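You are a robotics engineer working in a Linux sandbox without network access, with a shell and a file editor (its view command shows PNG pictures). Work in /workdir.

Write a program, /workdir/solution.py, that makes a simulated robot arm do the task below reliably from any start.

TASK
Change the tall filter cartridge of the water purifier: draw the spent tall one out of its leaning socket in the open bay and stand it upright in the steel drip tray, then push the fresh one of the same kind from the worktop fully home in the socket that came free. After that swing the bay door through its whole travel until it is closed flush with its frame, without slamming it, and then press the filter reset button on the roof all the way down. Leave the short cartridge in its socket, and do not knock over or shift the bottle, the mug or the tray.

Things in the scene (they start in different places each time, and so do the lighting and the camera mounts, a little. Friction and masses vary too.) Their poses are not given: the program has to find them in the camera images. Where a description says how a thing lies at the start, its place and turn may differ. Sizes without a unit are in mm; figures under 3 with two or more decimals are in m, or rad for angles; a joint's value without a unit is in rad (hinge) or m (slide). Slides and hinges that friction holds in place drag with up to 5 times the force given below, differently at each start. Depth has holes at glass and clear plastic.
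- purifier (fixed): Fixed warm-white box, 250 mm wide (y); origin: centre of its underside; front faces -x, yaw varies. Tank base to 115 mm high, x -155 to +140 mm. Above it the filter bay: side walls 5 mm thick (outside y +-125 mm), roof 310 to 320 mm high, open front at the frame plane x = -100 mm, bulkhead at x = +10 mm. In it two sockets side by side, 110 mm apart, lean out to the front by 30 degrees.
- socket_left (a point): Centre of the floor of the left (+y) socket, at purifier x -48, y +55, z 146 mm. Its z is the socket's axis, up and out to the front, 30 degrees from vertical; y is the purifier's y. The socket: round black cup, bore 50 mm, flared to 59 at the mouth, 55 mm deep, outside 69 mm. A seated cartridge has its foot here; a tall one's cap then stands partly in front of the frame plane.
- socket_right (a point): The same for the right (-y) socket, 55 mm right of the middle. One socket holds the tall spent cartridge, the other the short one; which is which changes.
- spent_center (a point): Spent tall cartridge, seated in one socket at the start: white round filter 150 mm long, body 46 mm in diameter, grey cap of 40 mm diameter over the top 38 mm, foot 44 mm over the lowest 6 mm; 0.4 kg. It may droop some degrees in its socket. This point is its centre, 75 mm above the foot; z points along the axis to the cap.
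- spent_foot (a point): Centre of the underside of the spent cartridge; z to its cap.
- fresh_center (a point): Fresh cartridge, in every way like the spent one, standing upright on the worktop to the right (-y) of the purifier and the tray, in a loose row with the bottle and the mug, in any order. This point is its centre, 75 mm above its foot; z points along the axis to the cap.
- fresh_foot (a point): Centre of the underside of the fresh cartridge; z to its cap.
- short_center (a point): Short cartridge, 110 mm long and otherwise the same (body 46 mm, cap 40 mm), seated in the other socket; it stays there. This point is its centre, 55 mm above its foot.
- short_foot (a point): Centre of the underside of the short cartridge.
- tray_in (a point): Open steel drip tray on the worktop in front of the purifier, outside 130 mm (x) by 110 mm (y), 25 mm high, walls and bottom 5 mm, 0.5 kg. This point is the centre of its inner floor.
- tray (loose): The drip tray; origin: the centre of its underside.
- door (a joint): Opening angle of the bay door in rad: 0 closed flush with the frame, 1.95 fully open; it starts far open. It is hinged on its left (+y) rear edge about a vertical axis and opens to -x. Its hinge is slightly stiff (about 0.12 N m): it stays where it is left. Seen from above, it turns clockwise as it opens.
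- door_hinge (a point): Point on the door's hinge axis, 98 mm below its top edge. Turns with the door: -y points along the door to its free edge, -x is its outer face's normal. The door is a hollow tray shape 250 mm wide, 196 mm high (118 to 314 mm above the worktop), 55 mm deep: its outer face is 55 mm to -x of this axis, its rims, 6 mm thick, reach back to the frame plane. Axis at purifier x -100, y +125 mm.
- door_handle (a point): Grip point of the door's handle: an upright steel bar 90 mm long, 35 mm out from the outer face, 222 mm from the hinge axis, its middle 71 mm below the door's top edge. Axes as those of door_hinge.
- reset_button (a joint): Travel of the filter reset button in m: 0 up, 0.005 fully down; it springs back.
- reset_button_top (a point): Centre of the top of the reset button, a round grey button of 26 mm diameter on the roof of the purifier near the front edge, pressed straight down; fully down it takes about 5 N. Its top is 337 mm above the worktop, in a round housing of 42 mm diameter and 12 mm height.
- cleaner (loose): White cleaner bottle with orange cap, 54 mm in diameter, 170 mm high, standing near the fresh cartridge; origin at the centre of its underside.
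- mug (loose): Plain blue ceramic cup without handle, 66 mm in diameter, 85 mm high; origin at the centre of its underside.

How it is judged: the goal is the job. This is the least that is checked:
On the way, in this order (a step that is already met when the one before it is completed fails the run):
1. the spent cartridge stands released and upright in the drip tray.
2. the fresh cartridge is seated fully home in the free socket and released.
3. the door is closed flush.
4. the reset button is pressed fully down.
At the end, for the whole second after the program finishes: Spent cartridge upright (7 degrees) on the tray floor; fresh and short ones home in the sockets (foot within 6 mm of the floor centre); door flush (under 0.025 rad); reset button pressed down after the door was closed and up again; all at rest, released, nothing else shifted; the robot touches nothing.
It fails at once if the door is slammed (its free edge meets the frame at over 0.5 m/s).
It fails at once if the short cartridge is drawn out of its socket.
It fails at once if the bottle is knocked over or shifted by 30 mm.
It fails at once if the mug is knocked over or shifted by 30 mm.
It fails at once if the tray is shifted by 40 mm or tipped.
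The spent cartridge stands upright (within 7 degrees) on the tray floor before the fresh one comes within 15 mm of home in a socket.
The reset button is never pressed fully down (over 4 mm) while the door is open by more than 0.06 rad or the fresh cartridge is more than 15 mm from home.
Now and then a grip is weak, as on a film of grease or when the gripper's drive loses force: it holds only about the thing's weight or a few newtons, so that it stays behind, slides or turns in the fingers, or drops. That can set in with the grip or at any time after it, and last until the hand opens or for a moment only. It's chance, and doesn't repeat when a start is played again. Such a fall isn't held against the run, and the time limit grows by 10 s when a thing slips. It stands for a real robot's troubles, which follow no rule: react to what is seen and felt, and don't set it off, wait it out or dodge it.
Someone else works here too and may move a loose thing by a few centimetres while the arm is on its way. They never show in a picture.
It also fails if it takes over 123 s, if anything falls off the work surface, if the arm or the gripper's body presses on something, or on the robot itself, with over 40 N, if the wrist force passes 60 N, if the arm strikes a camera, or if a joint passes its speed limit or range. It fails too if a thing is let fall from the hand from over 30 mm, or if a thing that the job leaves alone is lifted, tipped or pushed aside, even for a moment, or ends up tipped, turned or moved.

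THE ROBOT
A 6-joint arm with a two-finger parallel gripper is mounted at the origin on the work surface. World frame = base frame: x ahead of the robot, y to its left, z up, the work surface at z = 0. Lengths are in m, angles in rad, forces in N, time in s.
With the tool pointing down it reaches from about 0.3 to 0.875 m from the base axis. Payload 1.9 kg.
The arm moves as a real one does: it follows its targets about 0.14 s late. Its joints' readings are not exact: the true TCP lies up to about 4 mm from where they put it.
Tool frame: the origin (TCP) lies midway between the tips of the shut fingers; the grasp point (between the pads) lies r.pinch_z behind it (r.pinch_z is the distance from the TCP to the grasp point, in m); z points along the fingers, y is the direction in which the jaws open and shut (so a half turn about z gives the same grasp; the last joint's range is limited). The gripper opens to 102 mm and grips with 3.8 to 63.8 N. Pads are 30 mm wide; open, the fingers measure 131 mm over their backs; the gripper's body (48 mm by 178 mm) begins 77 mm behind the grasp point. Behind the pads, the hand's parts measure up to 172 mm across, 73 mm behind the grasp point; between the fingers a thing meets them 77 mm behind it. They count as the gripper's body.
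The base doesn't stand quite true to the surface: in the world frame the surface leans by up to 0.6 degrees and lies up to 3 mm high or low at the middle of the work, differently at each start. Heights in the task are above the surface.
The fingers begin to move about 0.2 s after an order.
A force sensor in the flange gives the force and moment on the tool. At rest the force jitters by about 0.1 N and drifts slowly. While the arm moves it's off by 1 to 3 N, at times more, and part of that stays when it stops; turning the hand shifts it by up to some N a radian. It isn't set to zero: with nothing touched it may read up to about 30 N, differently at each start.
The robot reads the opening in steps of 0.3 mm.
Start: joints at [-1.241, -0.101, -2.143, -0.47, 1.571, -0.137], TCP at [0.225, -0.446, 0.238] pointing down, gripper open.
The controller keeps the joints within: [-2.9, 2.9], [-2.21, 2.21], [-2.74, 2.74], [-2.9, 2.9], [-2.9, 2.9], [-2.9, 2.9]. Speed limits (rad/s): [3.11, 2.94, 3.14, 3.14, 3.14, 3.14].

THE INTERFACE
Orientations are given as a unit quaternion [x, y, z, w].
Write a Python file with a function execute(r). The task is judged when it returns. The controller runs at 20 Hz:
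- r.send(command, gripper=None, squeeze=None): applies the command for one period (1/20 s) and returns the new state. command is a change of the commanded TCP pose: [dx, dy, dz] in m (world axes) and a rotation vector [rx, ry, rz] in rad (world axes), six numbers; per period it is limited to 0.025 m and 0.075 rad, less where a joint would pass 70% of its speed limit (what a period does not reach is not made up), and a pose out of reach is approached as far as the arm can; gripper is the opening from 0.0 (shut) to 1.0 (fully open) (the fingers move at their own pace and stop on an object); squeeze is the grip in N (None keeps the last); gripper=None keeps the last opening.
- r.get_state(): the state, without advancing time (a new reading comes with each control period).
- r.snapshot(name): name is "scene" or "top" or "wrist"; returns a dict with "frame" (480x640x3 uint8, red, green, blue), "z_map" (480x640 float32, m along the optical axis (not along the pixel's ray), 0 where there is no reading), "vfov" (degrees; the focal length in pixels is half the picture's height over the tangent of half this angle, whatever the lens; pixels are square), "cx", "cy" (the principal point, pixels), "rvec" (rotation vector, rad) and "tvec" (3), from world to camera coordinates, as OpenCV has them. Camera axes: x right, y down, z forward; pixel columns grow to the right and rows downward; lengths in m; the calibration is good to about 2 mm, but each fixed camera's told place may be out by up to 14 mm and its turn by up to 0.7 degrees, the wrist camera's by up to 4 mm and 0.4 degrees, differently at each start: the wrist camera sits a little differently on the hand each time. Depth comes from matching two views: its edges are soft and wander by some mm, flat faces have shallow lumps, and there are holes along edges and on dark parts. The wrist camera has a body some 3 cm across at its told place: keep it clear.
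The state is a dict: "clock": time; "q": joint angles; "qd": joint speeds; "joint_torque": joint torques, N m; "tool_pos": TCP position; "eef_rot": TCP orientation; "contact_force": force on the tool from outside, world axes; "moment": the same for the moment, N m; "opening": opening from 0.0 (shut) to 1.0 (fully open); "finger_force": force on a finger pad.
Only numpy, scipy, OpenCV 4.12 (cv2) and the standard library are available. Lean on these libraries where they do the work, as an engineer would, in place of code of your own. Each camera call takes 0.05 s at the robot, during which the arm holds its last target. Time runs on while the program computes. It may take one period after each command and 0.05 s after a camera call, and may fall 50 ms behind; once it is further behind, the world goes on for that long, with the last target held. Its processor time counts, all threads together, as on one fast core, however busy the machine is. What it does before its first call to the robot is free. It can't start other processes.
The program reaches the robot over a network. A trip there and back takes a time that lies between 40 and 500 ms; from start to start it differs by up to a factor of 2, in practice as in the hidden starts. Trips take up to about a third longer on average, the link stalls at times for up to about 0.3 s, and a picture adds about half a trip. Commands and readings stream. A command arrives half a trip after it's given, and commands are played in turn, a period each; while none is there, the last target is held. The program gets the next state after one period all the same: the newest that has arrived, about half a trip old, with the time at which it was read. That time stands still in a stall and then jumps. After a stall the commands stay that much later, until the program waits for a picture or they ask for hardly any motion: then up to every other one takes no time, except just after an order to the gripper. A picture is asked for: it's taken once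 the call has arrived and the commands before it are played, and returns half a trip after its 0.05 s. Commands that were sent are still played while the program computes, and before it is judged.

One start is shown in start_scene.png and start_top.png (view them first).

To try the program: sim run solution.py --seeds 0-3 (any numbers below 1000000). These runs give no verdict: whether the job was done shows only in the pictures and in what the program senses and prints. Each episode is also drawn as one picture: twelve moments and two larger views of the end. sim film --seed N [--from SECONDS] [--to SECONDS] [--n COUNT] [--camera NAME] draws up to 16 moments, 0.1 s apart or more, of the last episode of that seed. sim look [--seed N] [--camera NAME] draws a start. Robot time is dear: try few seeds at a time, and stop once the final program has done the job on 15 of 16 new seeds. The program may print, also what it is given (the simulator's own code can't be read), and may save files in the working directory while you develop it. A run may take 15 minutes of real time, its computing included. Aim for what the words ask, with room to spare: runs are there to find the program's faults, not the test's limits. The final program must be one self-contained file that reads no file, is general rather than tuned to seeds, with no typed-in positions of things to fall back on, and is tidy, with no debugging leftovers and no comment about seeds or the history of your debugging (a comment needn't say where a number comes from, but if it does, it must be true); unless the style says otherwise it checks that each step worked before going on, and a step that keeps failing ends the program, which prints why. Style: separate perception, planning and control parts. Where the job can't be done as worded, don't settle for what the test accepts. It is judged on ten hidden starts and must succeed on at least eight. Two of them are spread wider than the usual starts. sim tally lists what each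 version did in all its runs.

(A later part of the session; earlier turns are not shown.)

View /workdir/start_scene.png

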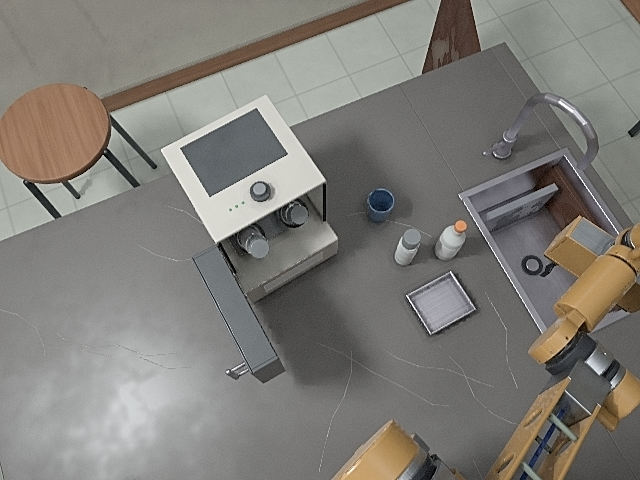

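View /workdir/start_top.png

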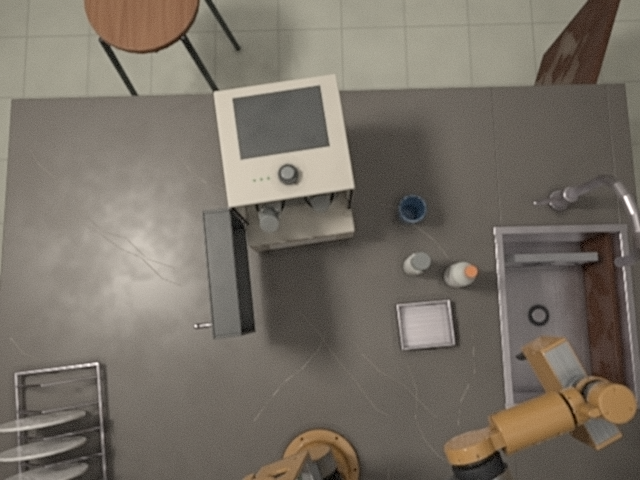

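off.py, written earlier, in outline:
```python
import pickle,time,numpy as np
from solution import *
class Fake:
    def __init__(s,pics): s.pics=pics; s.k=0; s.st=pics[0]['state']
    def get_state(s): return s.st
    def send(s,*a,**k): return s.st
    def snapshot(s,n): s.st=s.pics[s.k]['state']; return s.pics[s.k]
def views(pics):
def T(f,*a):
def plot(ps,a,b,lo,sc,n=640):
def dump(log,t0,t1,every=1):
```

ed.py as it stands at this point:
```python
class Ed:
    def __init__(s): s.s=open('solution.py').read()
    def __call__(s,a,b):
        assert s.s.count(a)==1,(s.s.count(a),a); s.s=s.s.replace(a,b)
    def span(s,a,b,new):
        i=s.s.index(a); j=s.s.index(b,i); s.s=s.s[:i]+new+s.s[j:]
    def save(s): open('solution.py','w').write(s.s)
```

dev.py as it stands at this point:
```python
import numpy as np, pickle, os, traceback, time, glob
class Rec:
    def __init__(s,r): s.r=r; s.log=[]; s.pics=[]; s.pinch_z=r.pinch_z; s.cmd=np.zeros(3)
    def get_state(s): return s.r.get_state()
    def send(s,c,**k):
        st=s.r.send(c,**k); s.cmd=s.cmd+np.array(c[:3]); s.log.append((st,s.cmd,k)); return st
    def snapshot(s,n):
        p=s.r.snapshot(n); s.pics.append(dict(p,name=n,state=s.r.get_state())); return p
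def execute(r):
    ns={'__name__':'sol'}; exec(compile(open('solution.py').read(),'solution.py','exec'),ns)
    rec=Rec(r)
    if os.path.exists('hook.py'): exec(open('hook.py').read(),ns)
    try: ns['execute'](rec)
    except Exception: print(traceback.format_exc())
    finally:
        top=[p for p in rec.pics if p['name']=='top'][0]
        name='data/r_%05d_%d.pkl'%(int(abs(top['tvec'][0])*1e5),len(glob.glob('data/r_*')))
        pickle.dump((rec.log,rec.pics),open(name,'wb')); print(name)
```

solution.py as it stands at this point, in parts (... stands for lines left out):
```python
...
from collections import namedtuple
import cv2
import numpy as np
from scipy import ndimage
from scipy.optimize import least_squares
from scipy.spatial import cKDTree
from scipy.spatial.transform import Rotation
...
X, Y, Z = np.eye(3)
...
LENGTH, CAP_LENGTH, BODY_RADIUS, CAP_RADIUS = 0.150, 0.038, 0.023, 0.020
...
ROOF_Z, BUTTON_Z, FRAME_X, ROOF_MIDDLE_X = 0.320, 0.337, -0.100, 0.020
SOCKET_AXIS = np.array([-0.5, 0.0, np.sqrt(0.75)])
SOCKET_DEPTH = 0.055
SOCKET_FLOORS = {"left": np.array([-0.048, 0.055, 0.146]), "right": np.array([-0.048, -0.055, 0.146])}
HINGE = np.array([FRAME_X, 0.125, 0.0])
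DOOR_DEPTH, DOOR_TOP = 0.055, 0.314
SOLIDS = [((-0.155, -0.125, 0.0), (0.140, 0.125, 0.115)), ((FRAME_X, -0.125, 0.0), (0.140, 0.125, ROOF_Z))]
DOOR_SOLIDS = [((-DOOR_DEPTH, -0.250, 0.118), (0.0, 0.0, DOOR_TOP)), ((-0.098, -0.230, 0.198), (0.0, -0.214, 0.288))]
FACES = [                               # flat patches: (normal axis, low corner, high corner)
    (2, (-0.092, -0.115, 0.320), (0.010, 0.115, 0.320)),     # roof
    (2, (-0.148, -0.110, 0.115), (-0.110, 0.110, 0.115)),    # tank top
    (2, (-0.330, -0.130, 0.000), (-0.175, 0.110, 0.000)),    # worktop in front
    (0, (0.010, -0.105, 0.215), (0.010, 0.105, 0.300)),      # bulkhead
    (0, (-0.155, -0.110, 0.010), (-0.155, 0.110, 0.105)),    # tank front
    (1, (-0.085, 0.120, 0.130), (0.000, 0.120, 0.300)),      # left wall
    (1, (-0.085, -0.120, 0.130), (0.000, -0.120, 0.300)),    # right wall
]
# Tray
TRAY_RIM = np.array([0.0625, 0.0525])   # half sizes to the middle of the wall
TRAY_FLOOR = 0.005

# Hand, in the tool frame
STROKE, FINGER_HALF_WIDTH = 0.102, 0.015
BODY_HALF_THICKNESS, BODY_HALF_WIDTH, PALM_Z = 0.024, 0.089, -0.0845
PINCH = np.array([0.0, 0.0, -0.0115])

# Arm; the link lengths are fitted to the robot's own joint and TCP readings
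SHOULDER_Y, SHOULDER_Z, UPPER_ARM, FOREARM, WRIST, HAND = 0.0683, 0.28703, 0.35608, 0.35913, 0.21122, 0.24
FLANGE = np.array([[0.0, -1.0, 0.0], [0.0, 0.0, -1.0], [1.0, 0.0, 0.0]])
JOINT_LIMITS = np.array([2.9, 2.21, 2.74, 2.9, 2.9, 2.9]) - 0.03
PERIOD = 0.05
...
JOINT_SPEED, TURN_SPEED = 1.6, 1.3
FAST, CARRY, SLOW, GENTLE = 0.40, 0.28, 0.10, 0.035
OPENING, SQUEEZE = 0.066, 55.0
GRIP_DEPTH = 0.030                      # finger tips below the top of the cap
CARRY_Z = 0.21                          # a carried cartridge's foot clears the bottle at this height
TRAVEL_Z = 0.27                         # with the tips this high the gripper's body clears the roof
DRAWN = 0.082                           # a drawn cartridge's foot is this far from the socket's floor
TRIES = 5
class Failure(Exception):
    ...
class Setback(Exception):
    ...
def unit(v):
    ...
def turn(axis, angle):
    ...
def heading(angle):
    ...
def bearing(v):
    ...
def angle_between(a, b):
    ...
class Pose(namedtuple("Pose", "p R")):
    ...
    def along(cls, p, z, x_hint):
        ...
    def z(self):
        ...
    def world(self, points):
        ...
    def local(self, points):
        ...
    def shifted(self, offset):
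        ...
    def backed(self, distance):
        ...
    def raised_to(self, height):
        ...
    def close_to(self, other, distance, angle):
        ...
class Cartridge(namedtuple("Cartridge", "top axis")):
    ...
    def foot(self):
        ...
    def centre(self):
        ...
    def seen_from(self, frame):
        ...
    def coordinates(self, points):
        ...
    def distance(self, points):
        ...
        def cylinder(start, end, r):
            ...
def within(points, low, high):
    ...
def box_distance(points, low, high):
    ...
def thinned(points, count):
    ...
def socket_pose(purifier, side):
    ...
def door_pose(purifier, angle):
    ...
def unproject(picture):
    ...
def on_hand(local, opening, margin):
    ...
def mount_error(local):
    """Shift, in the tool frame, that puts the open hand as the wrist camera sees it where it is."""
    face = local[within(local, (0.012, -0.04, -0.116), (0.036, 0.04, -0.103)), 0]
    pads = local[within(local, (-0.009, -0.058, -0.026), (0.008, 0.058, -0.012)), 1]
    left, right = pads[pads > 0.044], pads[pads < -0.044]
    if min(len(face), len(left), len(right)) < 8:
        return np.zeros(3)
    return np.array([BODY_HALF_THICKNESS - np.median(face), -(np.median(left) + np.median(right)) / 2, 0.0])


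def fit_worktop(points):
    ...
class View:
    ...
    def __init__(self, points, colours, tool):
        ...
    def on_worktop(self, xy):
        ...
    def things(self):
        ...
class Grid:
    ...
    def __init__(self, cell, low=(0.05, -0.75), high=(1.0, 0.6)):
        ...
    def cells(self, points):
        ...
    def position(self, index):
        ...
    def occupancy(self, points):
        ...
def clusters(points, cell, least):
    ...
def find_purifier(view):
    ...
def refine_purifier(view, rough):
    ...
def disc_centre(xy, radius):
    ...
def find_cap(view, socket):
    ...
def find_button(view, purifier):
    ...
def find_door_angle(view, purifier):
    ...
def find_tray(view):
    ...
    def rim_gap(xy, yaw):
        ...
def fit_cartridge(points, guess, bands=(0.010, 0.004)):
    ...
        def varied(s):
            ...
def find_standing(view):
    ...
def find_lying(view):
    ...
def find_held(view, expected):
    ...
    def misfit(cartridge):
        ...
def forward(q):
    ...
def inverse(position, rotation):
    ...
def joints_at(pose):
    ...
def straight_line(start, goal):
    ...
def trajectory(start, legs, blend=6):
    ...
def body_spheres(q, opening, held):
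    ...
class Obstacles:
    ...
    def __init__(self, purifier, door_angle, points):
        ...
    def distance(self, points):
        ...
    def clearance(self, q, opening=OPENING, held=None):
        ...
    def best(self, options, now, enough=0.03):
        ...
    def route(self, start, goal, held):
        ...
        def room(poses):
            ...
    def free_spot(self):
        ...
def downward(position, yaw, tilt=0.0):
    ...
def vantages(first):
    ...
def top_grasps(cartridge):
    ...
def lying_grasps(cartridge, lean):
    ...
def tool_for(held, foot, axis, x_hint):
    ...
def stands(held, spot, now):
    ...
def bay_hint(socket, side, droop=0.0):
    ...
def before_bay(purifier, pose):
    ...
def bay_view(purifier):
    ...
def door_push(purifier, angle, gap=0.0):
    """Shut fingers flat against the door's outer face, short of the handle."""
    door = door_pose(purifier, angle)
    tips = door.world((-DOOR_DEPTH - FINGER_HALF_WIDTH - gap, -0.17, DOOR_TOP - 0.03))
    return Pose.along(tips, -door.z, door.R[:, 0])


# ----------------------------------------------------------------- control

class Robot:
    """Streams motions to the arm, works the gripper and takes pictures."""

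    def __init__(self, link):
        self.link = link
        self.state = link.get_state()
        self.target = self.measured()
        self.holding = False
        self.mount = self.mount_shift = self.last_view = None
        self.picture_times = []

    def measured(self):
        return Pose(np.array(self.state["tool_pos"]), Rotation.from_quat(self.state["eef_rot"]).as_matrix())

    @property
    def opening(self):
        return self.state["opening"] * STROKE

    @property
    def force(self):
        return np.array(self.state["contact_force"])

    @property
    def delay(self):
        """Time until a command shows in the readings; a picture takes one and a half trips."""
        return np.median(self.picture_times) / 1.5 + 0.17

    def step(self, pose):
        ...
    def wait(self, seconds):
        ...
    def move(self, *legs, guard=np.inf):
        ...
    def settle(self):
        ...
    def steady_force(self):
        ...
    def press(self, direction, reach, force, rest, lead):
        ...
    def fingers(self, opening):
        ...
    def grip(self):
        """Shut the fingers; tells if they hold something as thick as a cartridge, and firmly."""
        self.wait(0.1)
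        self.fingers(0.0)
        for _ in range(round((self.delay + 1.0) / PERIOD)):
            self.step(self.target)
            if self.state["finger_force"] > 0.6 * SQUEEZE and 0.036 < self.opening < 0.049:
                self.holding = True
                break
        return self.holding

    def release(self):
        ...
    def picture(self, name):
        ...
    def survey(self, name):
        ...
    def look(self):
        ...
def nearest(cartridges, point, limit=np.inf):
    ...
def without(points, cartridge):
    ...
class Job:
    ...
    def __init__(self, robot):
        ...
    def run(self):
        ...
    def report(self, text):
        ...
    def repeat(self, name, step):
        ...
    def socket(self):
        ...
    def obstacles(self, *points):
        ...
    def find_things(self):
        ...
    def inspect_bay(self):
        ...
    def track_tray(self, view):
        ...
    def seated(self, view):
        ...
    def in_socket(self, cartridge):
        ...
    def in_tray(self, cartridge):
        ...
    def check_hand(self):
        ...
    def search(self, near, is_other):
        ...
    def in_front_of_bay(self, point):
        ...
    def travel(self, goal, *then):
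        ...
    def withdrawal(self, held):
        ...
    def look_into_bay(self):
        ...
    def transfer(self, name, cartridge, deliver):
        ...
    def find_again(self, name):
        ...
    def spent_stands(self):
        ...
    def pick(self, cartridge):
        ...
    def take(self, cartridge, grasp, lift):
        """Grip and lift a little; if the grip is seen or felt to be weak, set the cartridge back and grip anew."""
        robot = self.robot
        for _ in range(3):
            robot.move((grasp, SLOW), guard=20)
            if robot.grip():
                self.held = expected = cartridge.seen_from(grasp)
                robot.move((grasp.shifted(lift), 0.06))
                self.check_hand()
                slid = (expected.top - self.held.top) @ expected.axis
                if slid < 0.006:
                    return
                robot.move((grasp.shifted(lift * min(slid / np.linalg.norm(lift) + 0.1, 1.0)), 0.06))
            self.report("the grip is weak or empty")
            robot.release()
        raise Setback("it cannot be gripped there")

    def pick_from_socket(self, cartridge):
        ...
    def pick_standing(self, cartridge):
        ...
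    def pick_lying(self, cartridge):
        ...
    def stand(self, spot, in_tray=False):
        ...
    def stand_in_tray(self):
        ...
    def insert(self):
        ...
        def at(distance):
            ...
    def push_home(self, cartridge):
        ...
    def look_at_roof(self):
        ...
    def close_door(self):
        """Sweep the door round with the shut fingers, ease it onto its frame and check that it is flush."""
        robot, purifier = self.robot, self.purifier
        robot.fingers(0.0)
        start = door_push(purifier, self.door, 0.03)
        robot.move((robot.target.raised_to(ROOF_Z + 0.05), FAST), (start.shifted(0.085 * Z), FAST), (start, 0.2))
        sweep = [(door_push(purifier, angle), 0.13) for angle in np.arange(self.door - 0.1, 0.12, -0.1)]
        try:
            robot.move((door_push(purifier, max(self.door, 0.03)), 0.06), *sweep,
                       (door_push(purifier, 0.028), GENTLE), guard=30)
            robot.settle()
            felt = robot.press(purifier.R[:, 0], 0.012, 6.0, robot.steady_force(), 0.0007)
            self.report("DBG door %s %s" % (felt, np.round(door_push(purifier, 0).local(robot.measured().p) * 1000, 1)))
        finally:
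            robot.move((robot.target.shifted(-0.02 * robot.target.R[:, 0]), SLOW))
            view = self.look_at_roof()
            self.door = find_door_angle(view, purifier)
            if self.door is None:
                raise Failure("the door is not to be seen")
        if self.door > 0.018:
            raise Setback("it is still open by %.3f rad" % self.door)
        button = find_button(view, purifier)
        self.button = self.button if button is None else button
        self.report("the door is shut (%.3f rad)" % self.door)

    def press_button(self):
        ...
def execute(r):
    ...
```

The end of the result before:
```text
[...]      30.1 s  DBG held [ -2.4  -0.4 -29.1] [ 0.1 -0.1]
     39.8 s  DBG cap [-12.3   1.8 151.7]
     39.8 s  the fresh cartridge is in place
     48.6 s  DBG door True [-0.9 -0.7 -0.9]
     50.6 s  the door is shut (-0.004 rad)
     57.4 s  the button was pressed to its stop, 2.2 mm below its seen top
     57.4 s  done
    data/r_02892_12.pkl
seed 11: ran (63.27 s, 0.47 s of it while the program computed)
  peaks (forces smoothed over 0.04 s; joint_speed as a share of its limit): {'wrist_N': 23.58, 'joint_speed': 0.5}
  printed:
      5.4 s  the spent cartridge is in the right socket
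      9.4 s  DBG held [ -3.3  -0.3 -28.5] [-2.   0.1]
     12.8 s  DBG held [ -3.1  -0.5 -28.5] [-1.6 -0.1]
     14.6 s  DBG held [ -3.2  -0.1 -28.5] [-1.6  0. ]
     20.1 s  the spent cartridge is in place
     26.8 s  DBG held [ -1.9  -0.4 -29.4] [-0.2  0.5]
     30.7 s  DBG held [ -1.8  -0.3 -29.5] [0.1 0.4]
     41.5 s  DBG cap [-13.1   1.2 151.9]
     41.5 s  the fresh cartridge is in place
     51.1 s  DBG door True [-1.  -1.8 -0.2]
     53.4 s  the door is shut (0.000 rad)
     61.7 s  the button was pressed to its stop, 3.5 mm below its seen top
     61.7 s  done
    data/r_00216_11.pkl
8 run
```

```bash
cd /workdir; cat > t6.py <<'E'
from off import *
import glob
log,pics=pickle.load(open('data/r_02892_12.pkl','rb')); dump(log,6.7,11.7,3)
B={1:(5.2,.9),2:(4.8,.4),3:(4.9,-1.7),4:(6.4,.4),5:(2.0,-2.5),6:(4.1,-3.2),8:(6.9,1.9),7:(4.0,1.7),9:(5.0,.6),10:(6.1,-.2),12:(2.2,-.9),11:(3.5,-1.)}
rows=[]
for k,b in B.items():
    log,pics=pickle.load(open(glob.glob('data/r_*_%d.pkl'%k)[0],'rb'))
    s=pics[0]['state']; tool=Pose(s['tool_pos'],Rotation.from_quat(s['eef_rot']).as_matrix())
    L=tool.local(unproject(pics[0])[1]); m=mount_error(L); L=L+m
    body=L[within(L,(0.018,-.02,-.11),(.03,.02,-.09))]
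    fz=L[within(L,(0.012,-.07,-.02),(.02,.07,.01))]
    rows.append([*(m[:2]*1e3),np.percentile(body[:,2],95)*1e3,np.percentile(fz[:,2],90)*1e3,np.median(fz[:,0])*1e3,*b])
rows=np.array(rows); print(np.round(rows,1)); print(np.round(np.corrcoef(rows.T),2)); print(rows.mean(0)); print(np.polyfit(rows[:,2],rows[:,5],1), (rows[:,5]+rows[:,2]).mean(),(rows[:,5]+rows[:,2]).std())
E
python3 t6.py
```

```text
6.83 [594.9 -10.  246.8] [ 0.4  0.6 -0.9] [ 6.1 17.7 11.1] [-0.33  0.82 -0.42] 66.0 0.0 
6.94 [595.3 -10.  247.2] [-0.1  0.6 -1.4] [ 6.  17.5 11.4] [-0.34  0.83 -0.42] 66.0 0.0 
7.14 [595.4  -9.9 247.5] [-0.4  0.5 -1.2] [ 6.8 17.5 10.7] [-0.27  0.75 -0.36] 39.3 55.0 
7.29 [595.5  -9.9 247.5] [-2.4  0.6  2.1] [ 5.4 16.7 12.6] [-0.42  0.81 -0.46] 39.3 41.2 
7.42 [595.5  -9.9 247.2] [-6.   0.9  8.7] [ 5.8 17.1 12.5] [-0.44  0.78 -0.47] 39.6 9.9 
7.58 [595.5  -9.9 247.1] [-8.6  1.1 13.2] [ 6.4 17.3 10.6] [-0.44  0.78 -0.47] 39.6 9.9 
7.75 [593.3  -9.6 250.2] [-7.   0.8 11.2] [ 7.4 16.1 10.3] [-0.5   0.84 -0.49] 39.6 9.9 
7.90 [589.8  -9.1 257.4] [-3.6  0.3  4.1] [ 6.  16.4  9.9] [-0.52  0.86 -0.53] 39.6 9.9 
8.42 [586.5  -9.1 262.4] [-0.3  0.3 -1. ] [ 6.1 18.1 12.5] [-0.33  0.74 -0.41] 39.6 9.9 
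8.57 [586.5  -9.2 262.3] [-0.2  0.4 -0.9] [ 6.3 18.  12.5] [-0.32  0.75 -0.41] 39.6 9.9 
8.68 [586.4  -9.2 262.2] [-0.2  0.4 -0.8] [ 6.4 18.1 12.8] [-0.32  0.75 -0.4 ] 39.6 9.9 
8.87 [586.4  -9.2 262.2] [-0.2  0.4 -0.8] [ 6.1 18.3 12.8] [-0.32  0.74 -0.39] 39.6 9.9 
9.03 [586.4  -9.2 262.2] [-0.2  0.4 -0.8] [ 6.3 18.  12.8] [-0.31  0.75 -0.4 ] 39.6 9.9 
9.17 [586.4  -9.2 262.2] [-0.2  0.4 -0.8] [ 6.1 18.3 12.6] [-0.32  0.74 -0.39] 39.6 9.9 
9.31 [586.2  -9.2 261.9] [ 0.   0.4 -0.5] [ 6.  17.5 11.2] [-0.34  0.83 -0.41] 61.6 0.0 
9.46 [586.2  -9.2 261.9] [ 2.2  0.3 -4.1] [ 6.1 17.7 11.2] [-0.34  0.82 -0.41] 66.0 0.0 
9.60 [586.2  -9.2 261.9] [  6.1  -0.  -10.8] [ 6.1 17.6 11.2] [-0.34  0.83 -0.42] 66.0 0.0 
9.77 [586.4  -9.3 260.5] [  8.6  -0.1 -14.3] [ 5.8 17.4 11.7] [-0.35  0.85 -0.43] 66.0 0.0 
9.93 [589.8  -9.9 255.1] [ 5.4  0.4 -9.3] [ 5.3 17.5 11.6] [-0.35  0.83 -0.43] 66.0 0.0 
10.06 [593.1 -10.4 248.6] [ 2.1  1.  -2.7] [ 5.5 17.5 11.5] [-0.36  0.84 -0.45] 66.0 0.0 
10.21 [594.8 -10.5 245.3] [0.4 1.1 0.6] [ 5.9 17.6 11. ] [-0.33  0.83 -0.42] 66.0 0.0 
10.37 [595.3 -10.1 246.2] [-0.1  0.7 -0.4] [ 6.2 17.7 11.1] [-0.34  0.82 -0.42] 66.0 0.0 
10.53 [595.4 -10.  246.6] [-0.1  0.5 -0.8] [ 6.3 17.9 10.4] [-0.31  0.78 -0.4 ] 39.3 55.0 
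10.66 [595.4 -10.  246.6] [-1.4  0.6  1.5] [ 6.5 17.7 10.4] [-0.35  0.78 -0.44] 39.3 55.0 
10.82 [595.4  -9.9 246.6] [-4.6  0.8  7.1] [ 6.6 17.5 10.4] [-0.39  0.79 -0.44] 39.3 55.0 
10.96 [595.2  -9.9 247. ] [-7.7  1.  12.2] [ 8.  17.6  6.4] [-0.37  0.95 -0.44] 39.3 55.0 
11.11 [593.3  -9.6 250. ] [-7.   0.8 11.4] [ 7.2 17.4  7. ] [-0.36  1.08 -0.44] 39.3 55.0 
11.26 [589.7  -9.1 256.6] [-3.5  0.3  4.9] [ 5.6 17.5  5.9] [-0.28  1.47 -0.43] 39.3 55.0 
11.43 [587.1  -8.7 262.1] [-0.9 -0.1 -0.7] [ 6.1 17.5  6.6] [-0.28  1.45 -0.39] 39.3 55.0 
[[   2.9   -0.8  -98.9   -6.9   14.7    5.2    0.9]
 [   2.2    2.8  -98.5   -6.4   14.5    4.8    0.4]
 [   3.5   -0.6  -97.9   -6.3   15.1    4.9   -1.7]
 [   0.3    0.1  -99.7   -8.3   14.7    6.4    0.4]
 [  -0.3    0.3  -95.5   -3.6   14.4    2.    -2.5]
 [  -2.3   -0.9  -97.    -5.    14.5    4.1   -3.2]
 [   0.8   -1.1 -100.5   -7.3   14.4    6.9    1.9]
 [   0.9    1.1  -98.5   -6.4   14.1    4.     1.7]
 [   1.7    1.5  -98.6   -7.    14.7    5.     0.6]
 [   0.9   -1.5  -99.    -7.3   15.2    6.1   -0.2]
 [   3.1    2.7  -96.    -4.3   14.6    2.2   -0.9]
 [   3.7   -1.2  -97.    -5.2   14.8    3.5   -1. ]]
[[ 1.    0.19  0.   -0.05  0.36 -0.07  0.27]
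 [ 0.19  1.    0.23  0.21 -0.41 -0.4   0.15]
 [ 0.    0.23  1.    0.95 -0.04 -0.95 -0.78]
 [-0.05  0.21  0.95  1.   -0.22 -0.94 -0.71]
 [ 0.36 -0.41 -0.04 -0.22  1.    0.26 -0.27]
 [-0.07 -0.4  -0.95 -0.94  0.26  1.    0.57]
 [ 0.27  0.15 -0.78 -0.71 -0.27  0.57  1.  ]]
[  1.4478   0.2028 -98.0976  -6.1758  14.6595   4.5917  -0.3   ]
[ -0.9846 -91.9975] -93.50596913800524 0.4462967442460194
```

```bash
cd /workdir; python3 - <<'E'
from ed import Ed
e=Ed()
e('''    return np.array([BODY_HALF_THICKNESS - np.median(face), -(np.median(left) + np.median(right)) / 2, 0.0])
''','''    shift = np.array([BODY_HALF_THICKNESS - np.median(face), -(np.median(left) + np.median(right)) / 2, 0.0])
    lower_face = local[within(local + shift, (0.018, -0.02, -0.11), (0.03, 0.02, -0.09)), 2]
    return shift + (BODY_EDGE_Z - np.percentile(lower_face, 95)) * Z
''')
e("PINCH = np","BODY_EDGE_Z = -0.0985                   # lower edge of the body's face, as the wrist camera shows it\nPINCH = np")
e("(door_push(purifier, 0.028), GENTLE)","(door_push(purifier, 0.032), GENTLE)")
e('''if self.state["finger_force"] > 0.6 * SQUEEZE and 0.036''','''if self.firm and 0.036''')
e('''    @property
    def delay(self):''','''    @property
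    def firm(self):
        return self.state["finger_force"] > 0.6 * SQUEEZE

    @property
    def delay(self):''')
e("                if slid < 0.006:\n","                if slid < 0.006 and robot.firm:\n")
e("lift * min(slid / np.linalg.norm(lift) + 0.1, 1.0))","lift * np.clip(slid / np.linalg.norm(lift), 0.1, 1.0))")
e.save()
E
cat > dev.py <<'E'
import numpy as np, pickle, os, traceback, time, glob
IDS={2667:0,3475:1,921:2,4278:3,1331:4,2885:5,4983:6,2159:7,3868:8,1157:9,2892:10,216:11}
class Rec:
    def __init__(s,r):
        s.r=r; s.log=[]; s.pics=[]; s.pinch_z=r.pinch_z; s.cmd=np.zeros(3); s.inj=None; s.n=0; s.t=None; s.undo=None
    def get_state(s): return s.r.get_state()
    def send(s,c,**k):
        now=s.r.get_state()['clock']
        if 'gripper' in k:
            s.t=None; s.undo=None
            if k['gripper']==0: s.n+=1; s.t=now
        elif s.inj and s.t is not None and s.n==s.inj[0] and now>s.t+s.inj[1]:
            k=dict(gripper=.5) if s.inj[2]=='drop' else dict(squeeze=s.inj[2])
            s.undo=now+s.inj[3]; s.inj=None; print('INJECT',round(now,1),k)
        elif s.undo and now>s.undo: k=dict(gripper=0.,squeeze=55.); s.undo=None
        st=s.r.send(c,**k); s.cmd=s.cmd+np.array(c[:3]); s.log.append((st,s.cmd,k)); return st
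    def snapshot(s,n):
        p=s.r.snapshot(n); s.pics.append(dict(p,name=n,state=s.r.get_state()))
        if len(s.pics)==2 and os.path.exists('inject.txt'): s.inj=eval(open('inject.txt').read()).get(IDS.get(int(abs(p['tvec'][0])*1e5)))
        return p
def execute(r):
    ns={'__name__':'sol'}; exec(compile(open('solution.py').read(),'solution.py','exec'),ns)
    rec=Rec(r)
    try: ns['execute'](rec)
    except Exception: print(traceback.format_exc())
    finally:
        top=[p for p in rec.pics if p['name']=='top'][0]
        name='data/r_%05d_%d.pkl'%(int(abs(top['tvec'][0])*1e5),len(glob.glob('data/r_*')))
        pickle.dump((rec.log,rec.pics),open(name,'wb')); print(name)
E
echo "{4:(1,3.2,3.8,99),5:(1,3.0,'drop',.25),6:(2,2.3,3.8,99),7:(2,3.5,'drop',.25)}" > inject.txt; sim run dev.py --seeds 4-7
```

```text
seed 4: ran (58.75 s, 0.5 s of it while the program computed)
  peaks (forces smoothed over 0.04 s; joint_speed as a share of its limit): {'wrist_N': 27.0, 'joint_speed': 0.5}
  printed:
      4.8 s  the spent cartridge is in the right socket
      8.5 s  DBG held [ -7.1  -0.6 -27.7] [-7.  -0.7]
    INJECT 9.8 {'squeeze': 3.8}
     11.3 s  DBG held [ -5.9  -0.2 -22.6] [0.5 0.1]
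     13.1 s  DBG held [ -5.9  -0.3 -22.6] [ 0.4 -0.3]
     17.7 s  the spent cartridge is in place
     23.7 s  DBG held [ -2.6  -0.4 -29.5] [-0.4 -0.1]
     27.2 s  DBG held [ -2.6  -0.  -29.5] [-0.   0.4]
     37.0 s  DBG cap [-13.3  -0.8 152.2]
     37.0 s  the fresh cartridge is in place
     47.2 s  DBG door True [-1.1 -0.6  0.4]
     49.2 s  the door is shut (0.000 rad)
     57.3 s  the button was pressed to its stop, 4.8 mm below its seen top
     57.3 s  done
    data/r_01331_15.pkl
seed 5: ran (22.67 s, 0.5 s of it while the program computed)
  peaks (forces smoothed over 0.04 s; joint_speed as a share of its limit): {'wrist_N': 4.55, 'joint_speed': 0.41}
  printed:
      4.9 s  the spent cartridge is in the left socket
      8.6 s  DBG held [ -3.6   0.  -28.4] [-3.3  0.8]
    INJECT 9.7 {'gripper': 0.5}
     10.7 s  spent cartridge: the cartridge slipped out of the fingers
     21.2 s  DBG held [-74.6  -0.4  -8.6] [-57.3  -0.1]
     21.2 s  stopped: no room for the hand at [ 0.485 -0.197  0.081]
    data/r_02885_13.pkl
seed 6: ran (77.01 s, 0.43 s of it while the program computed)
  peaks (forces smoothed over 0.04 s; joint_speed as a share of its limit): {'wrist_N': 26.42, 'joint_speed': 0.51}
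  printed:
      4.6 s  the spent cartridge is in the left socket
      8.2 s  DBG held [ -2.5  -0.4 -29.3] [-2.3  0.7]
     11.3 s  DBG held [ -2.3  -0.1 -29.3] [-2.   0.9]
     12.9 s  DBG held [ -2.3  -0.3 -29.3] [-2.  1.]
     17.7 s  the spent cartridge is in place
     23.6 s  DBG held [ -2.7  -0.3 -29.4] [0.3 0.3]
    INJECT 24.1 {'squeeze': 3.8}
     27.3 s  DBG held [  5.3  -1.3 -24.4] [25.3 -0.3]
     27.4 s  fresh cartridge: it sits askew in the fingers
     30.0 s  DBG held [  3.4  -2.3 -25. ] [22.  -0.3]
     31.6 s  DBG held [  3.2  -2.8 -25. ] [22.  -0.1]
     42.7 s  DBG held [ -2.4  -0.6 -29.7] [-0.  -0.5]
     46.0 s  DBG held [ -2.4  -0.6 -29.7] [ 0.3 -0.4]
     55.5 s  DBG cap [-12.   -0.7 151.6]
     55.5 s  the fresh cartridge is in place
     65.3 s  DBG door True [ 0.8 -1.1 -0.6]
     67.4 s  the door is shut (-0.004 rad)
     75.5 s  the button was pressed to its stop, 4.9 mm below its seen top
     75.5 s  done
    data/r_04983_16.pkl
seed 7: stopped at 33.12 s: the arm or the gripper's body pressed on something with over 40 N (arm wrist2 on purifier_c1) (33.12 s, 0.53 s of it while the program computed)
  peaks (forces smoothed over 0.04 s; joint_speed as a share of its limit): {'wrist_N': 20.05, 'joint_speed': 0.52}
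  printed:
      4.9 s  the spent cartridge is in the right socket
      8.6 s  DBG held [ -2.6  -0.5 -30.2] [-1.2 -0.3]
      9.2 s  the grip is weak or empty
     12.4 s  DBG held [ -8.1  -0.1 -31.7] [-3.9  0.5]
    INJECT 13.8 {'gripper': 0.5}
     14.8 s  spent cartridge: the cartridge slipped out of the fingers
     23.3 s  DBG held [-71.1  -0.3 -27.7] [-55.3   0.1]
     26.5 s  DBG held [-71.1  -0.1 -27.6] [-55.3   0.2]
     28.3 s  DBG held [-71.2  -0.1 -27.7] [-55.3   0.2]
    data/r_02159_14.pkl
seed 4 drawn, picture: /workdir/pics/film_22_4.png
seed 5 drawn, picture: /workdir/pics/film_22_5.png
seed 6 drawn, picture: /workdir/pics/film_22_6.png
seed 7 drawn, picture: /workdir/pics/film_22_7.png
4 run
```

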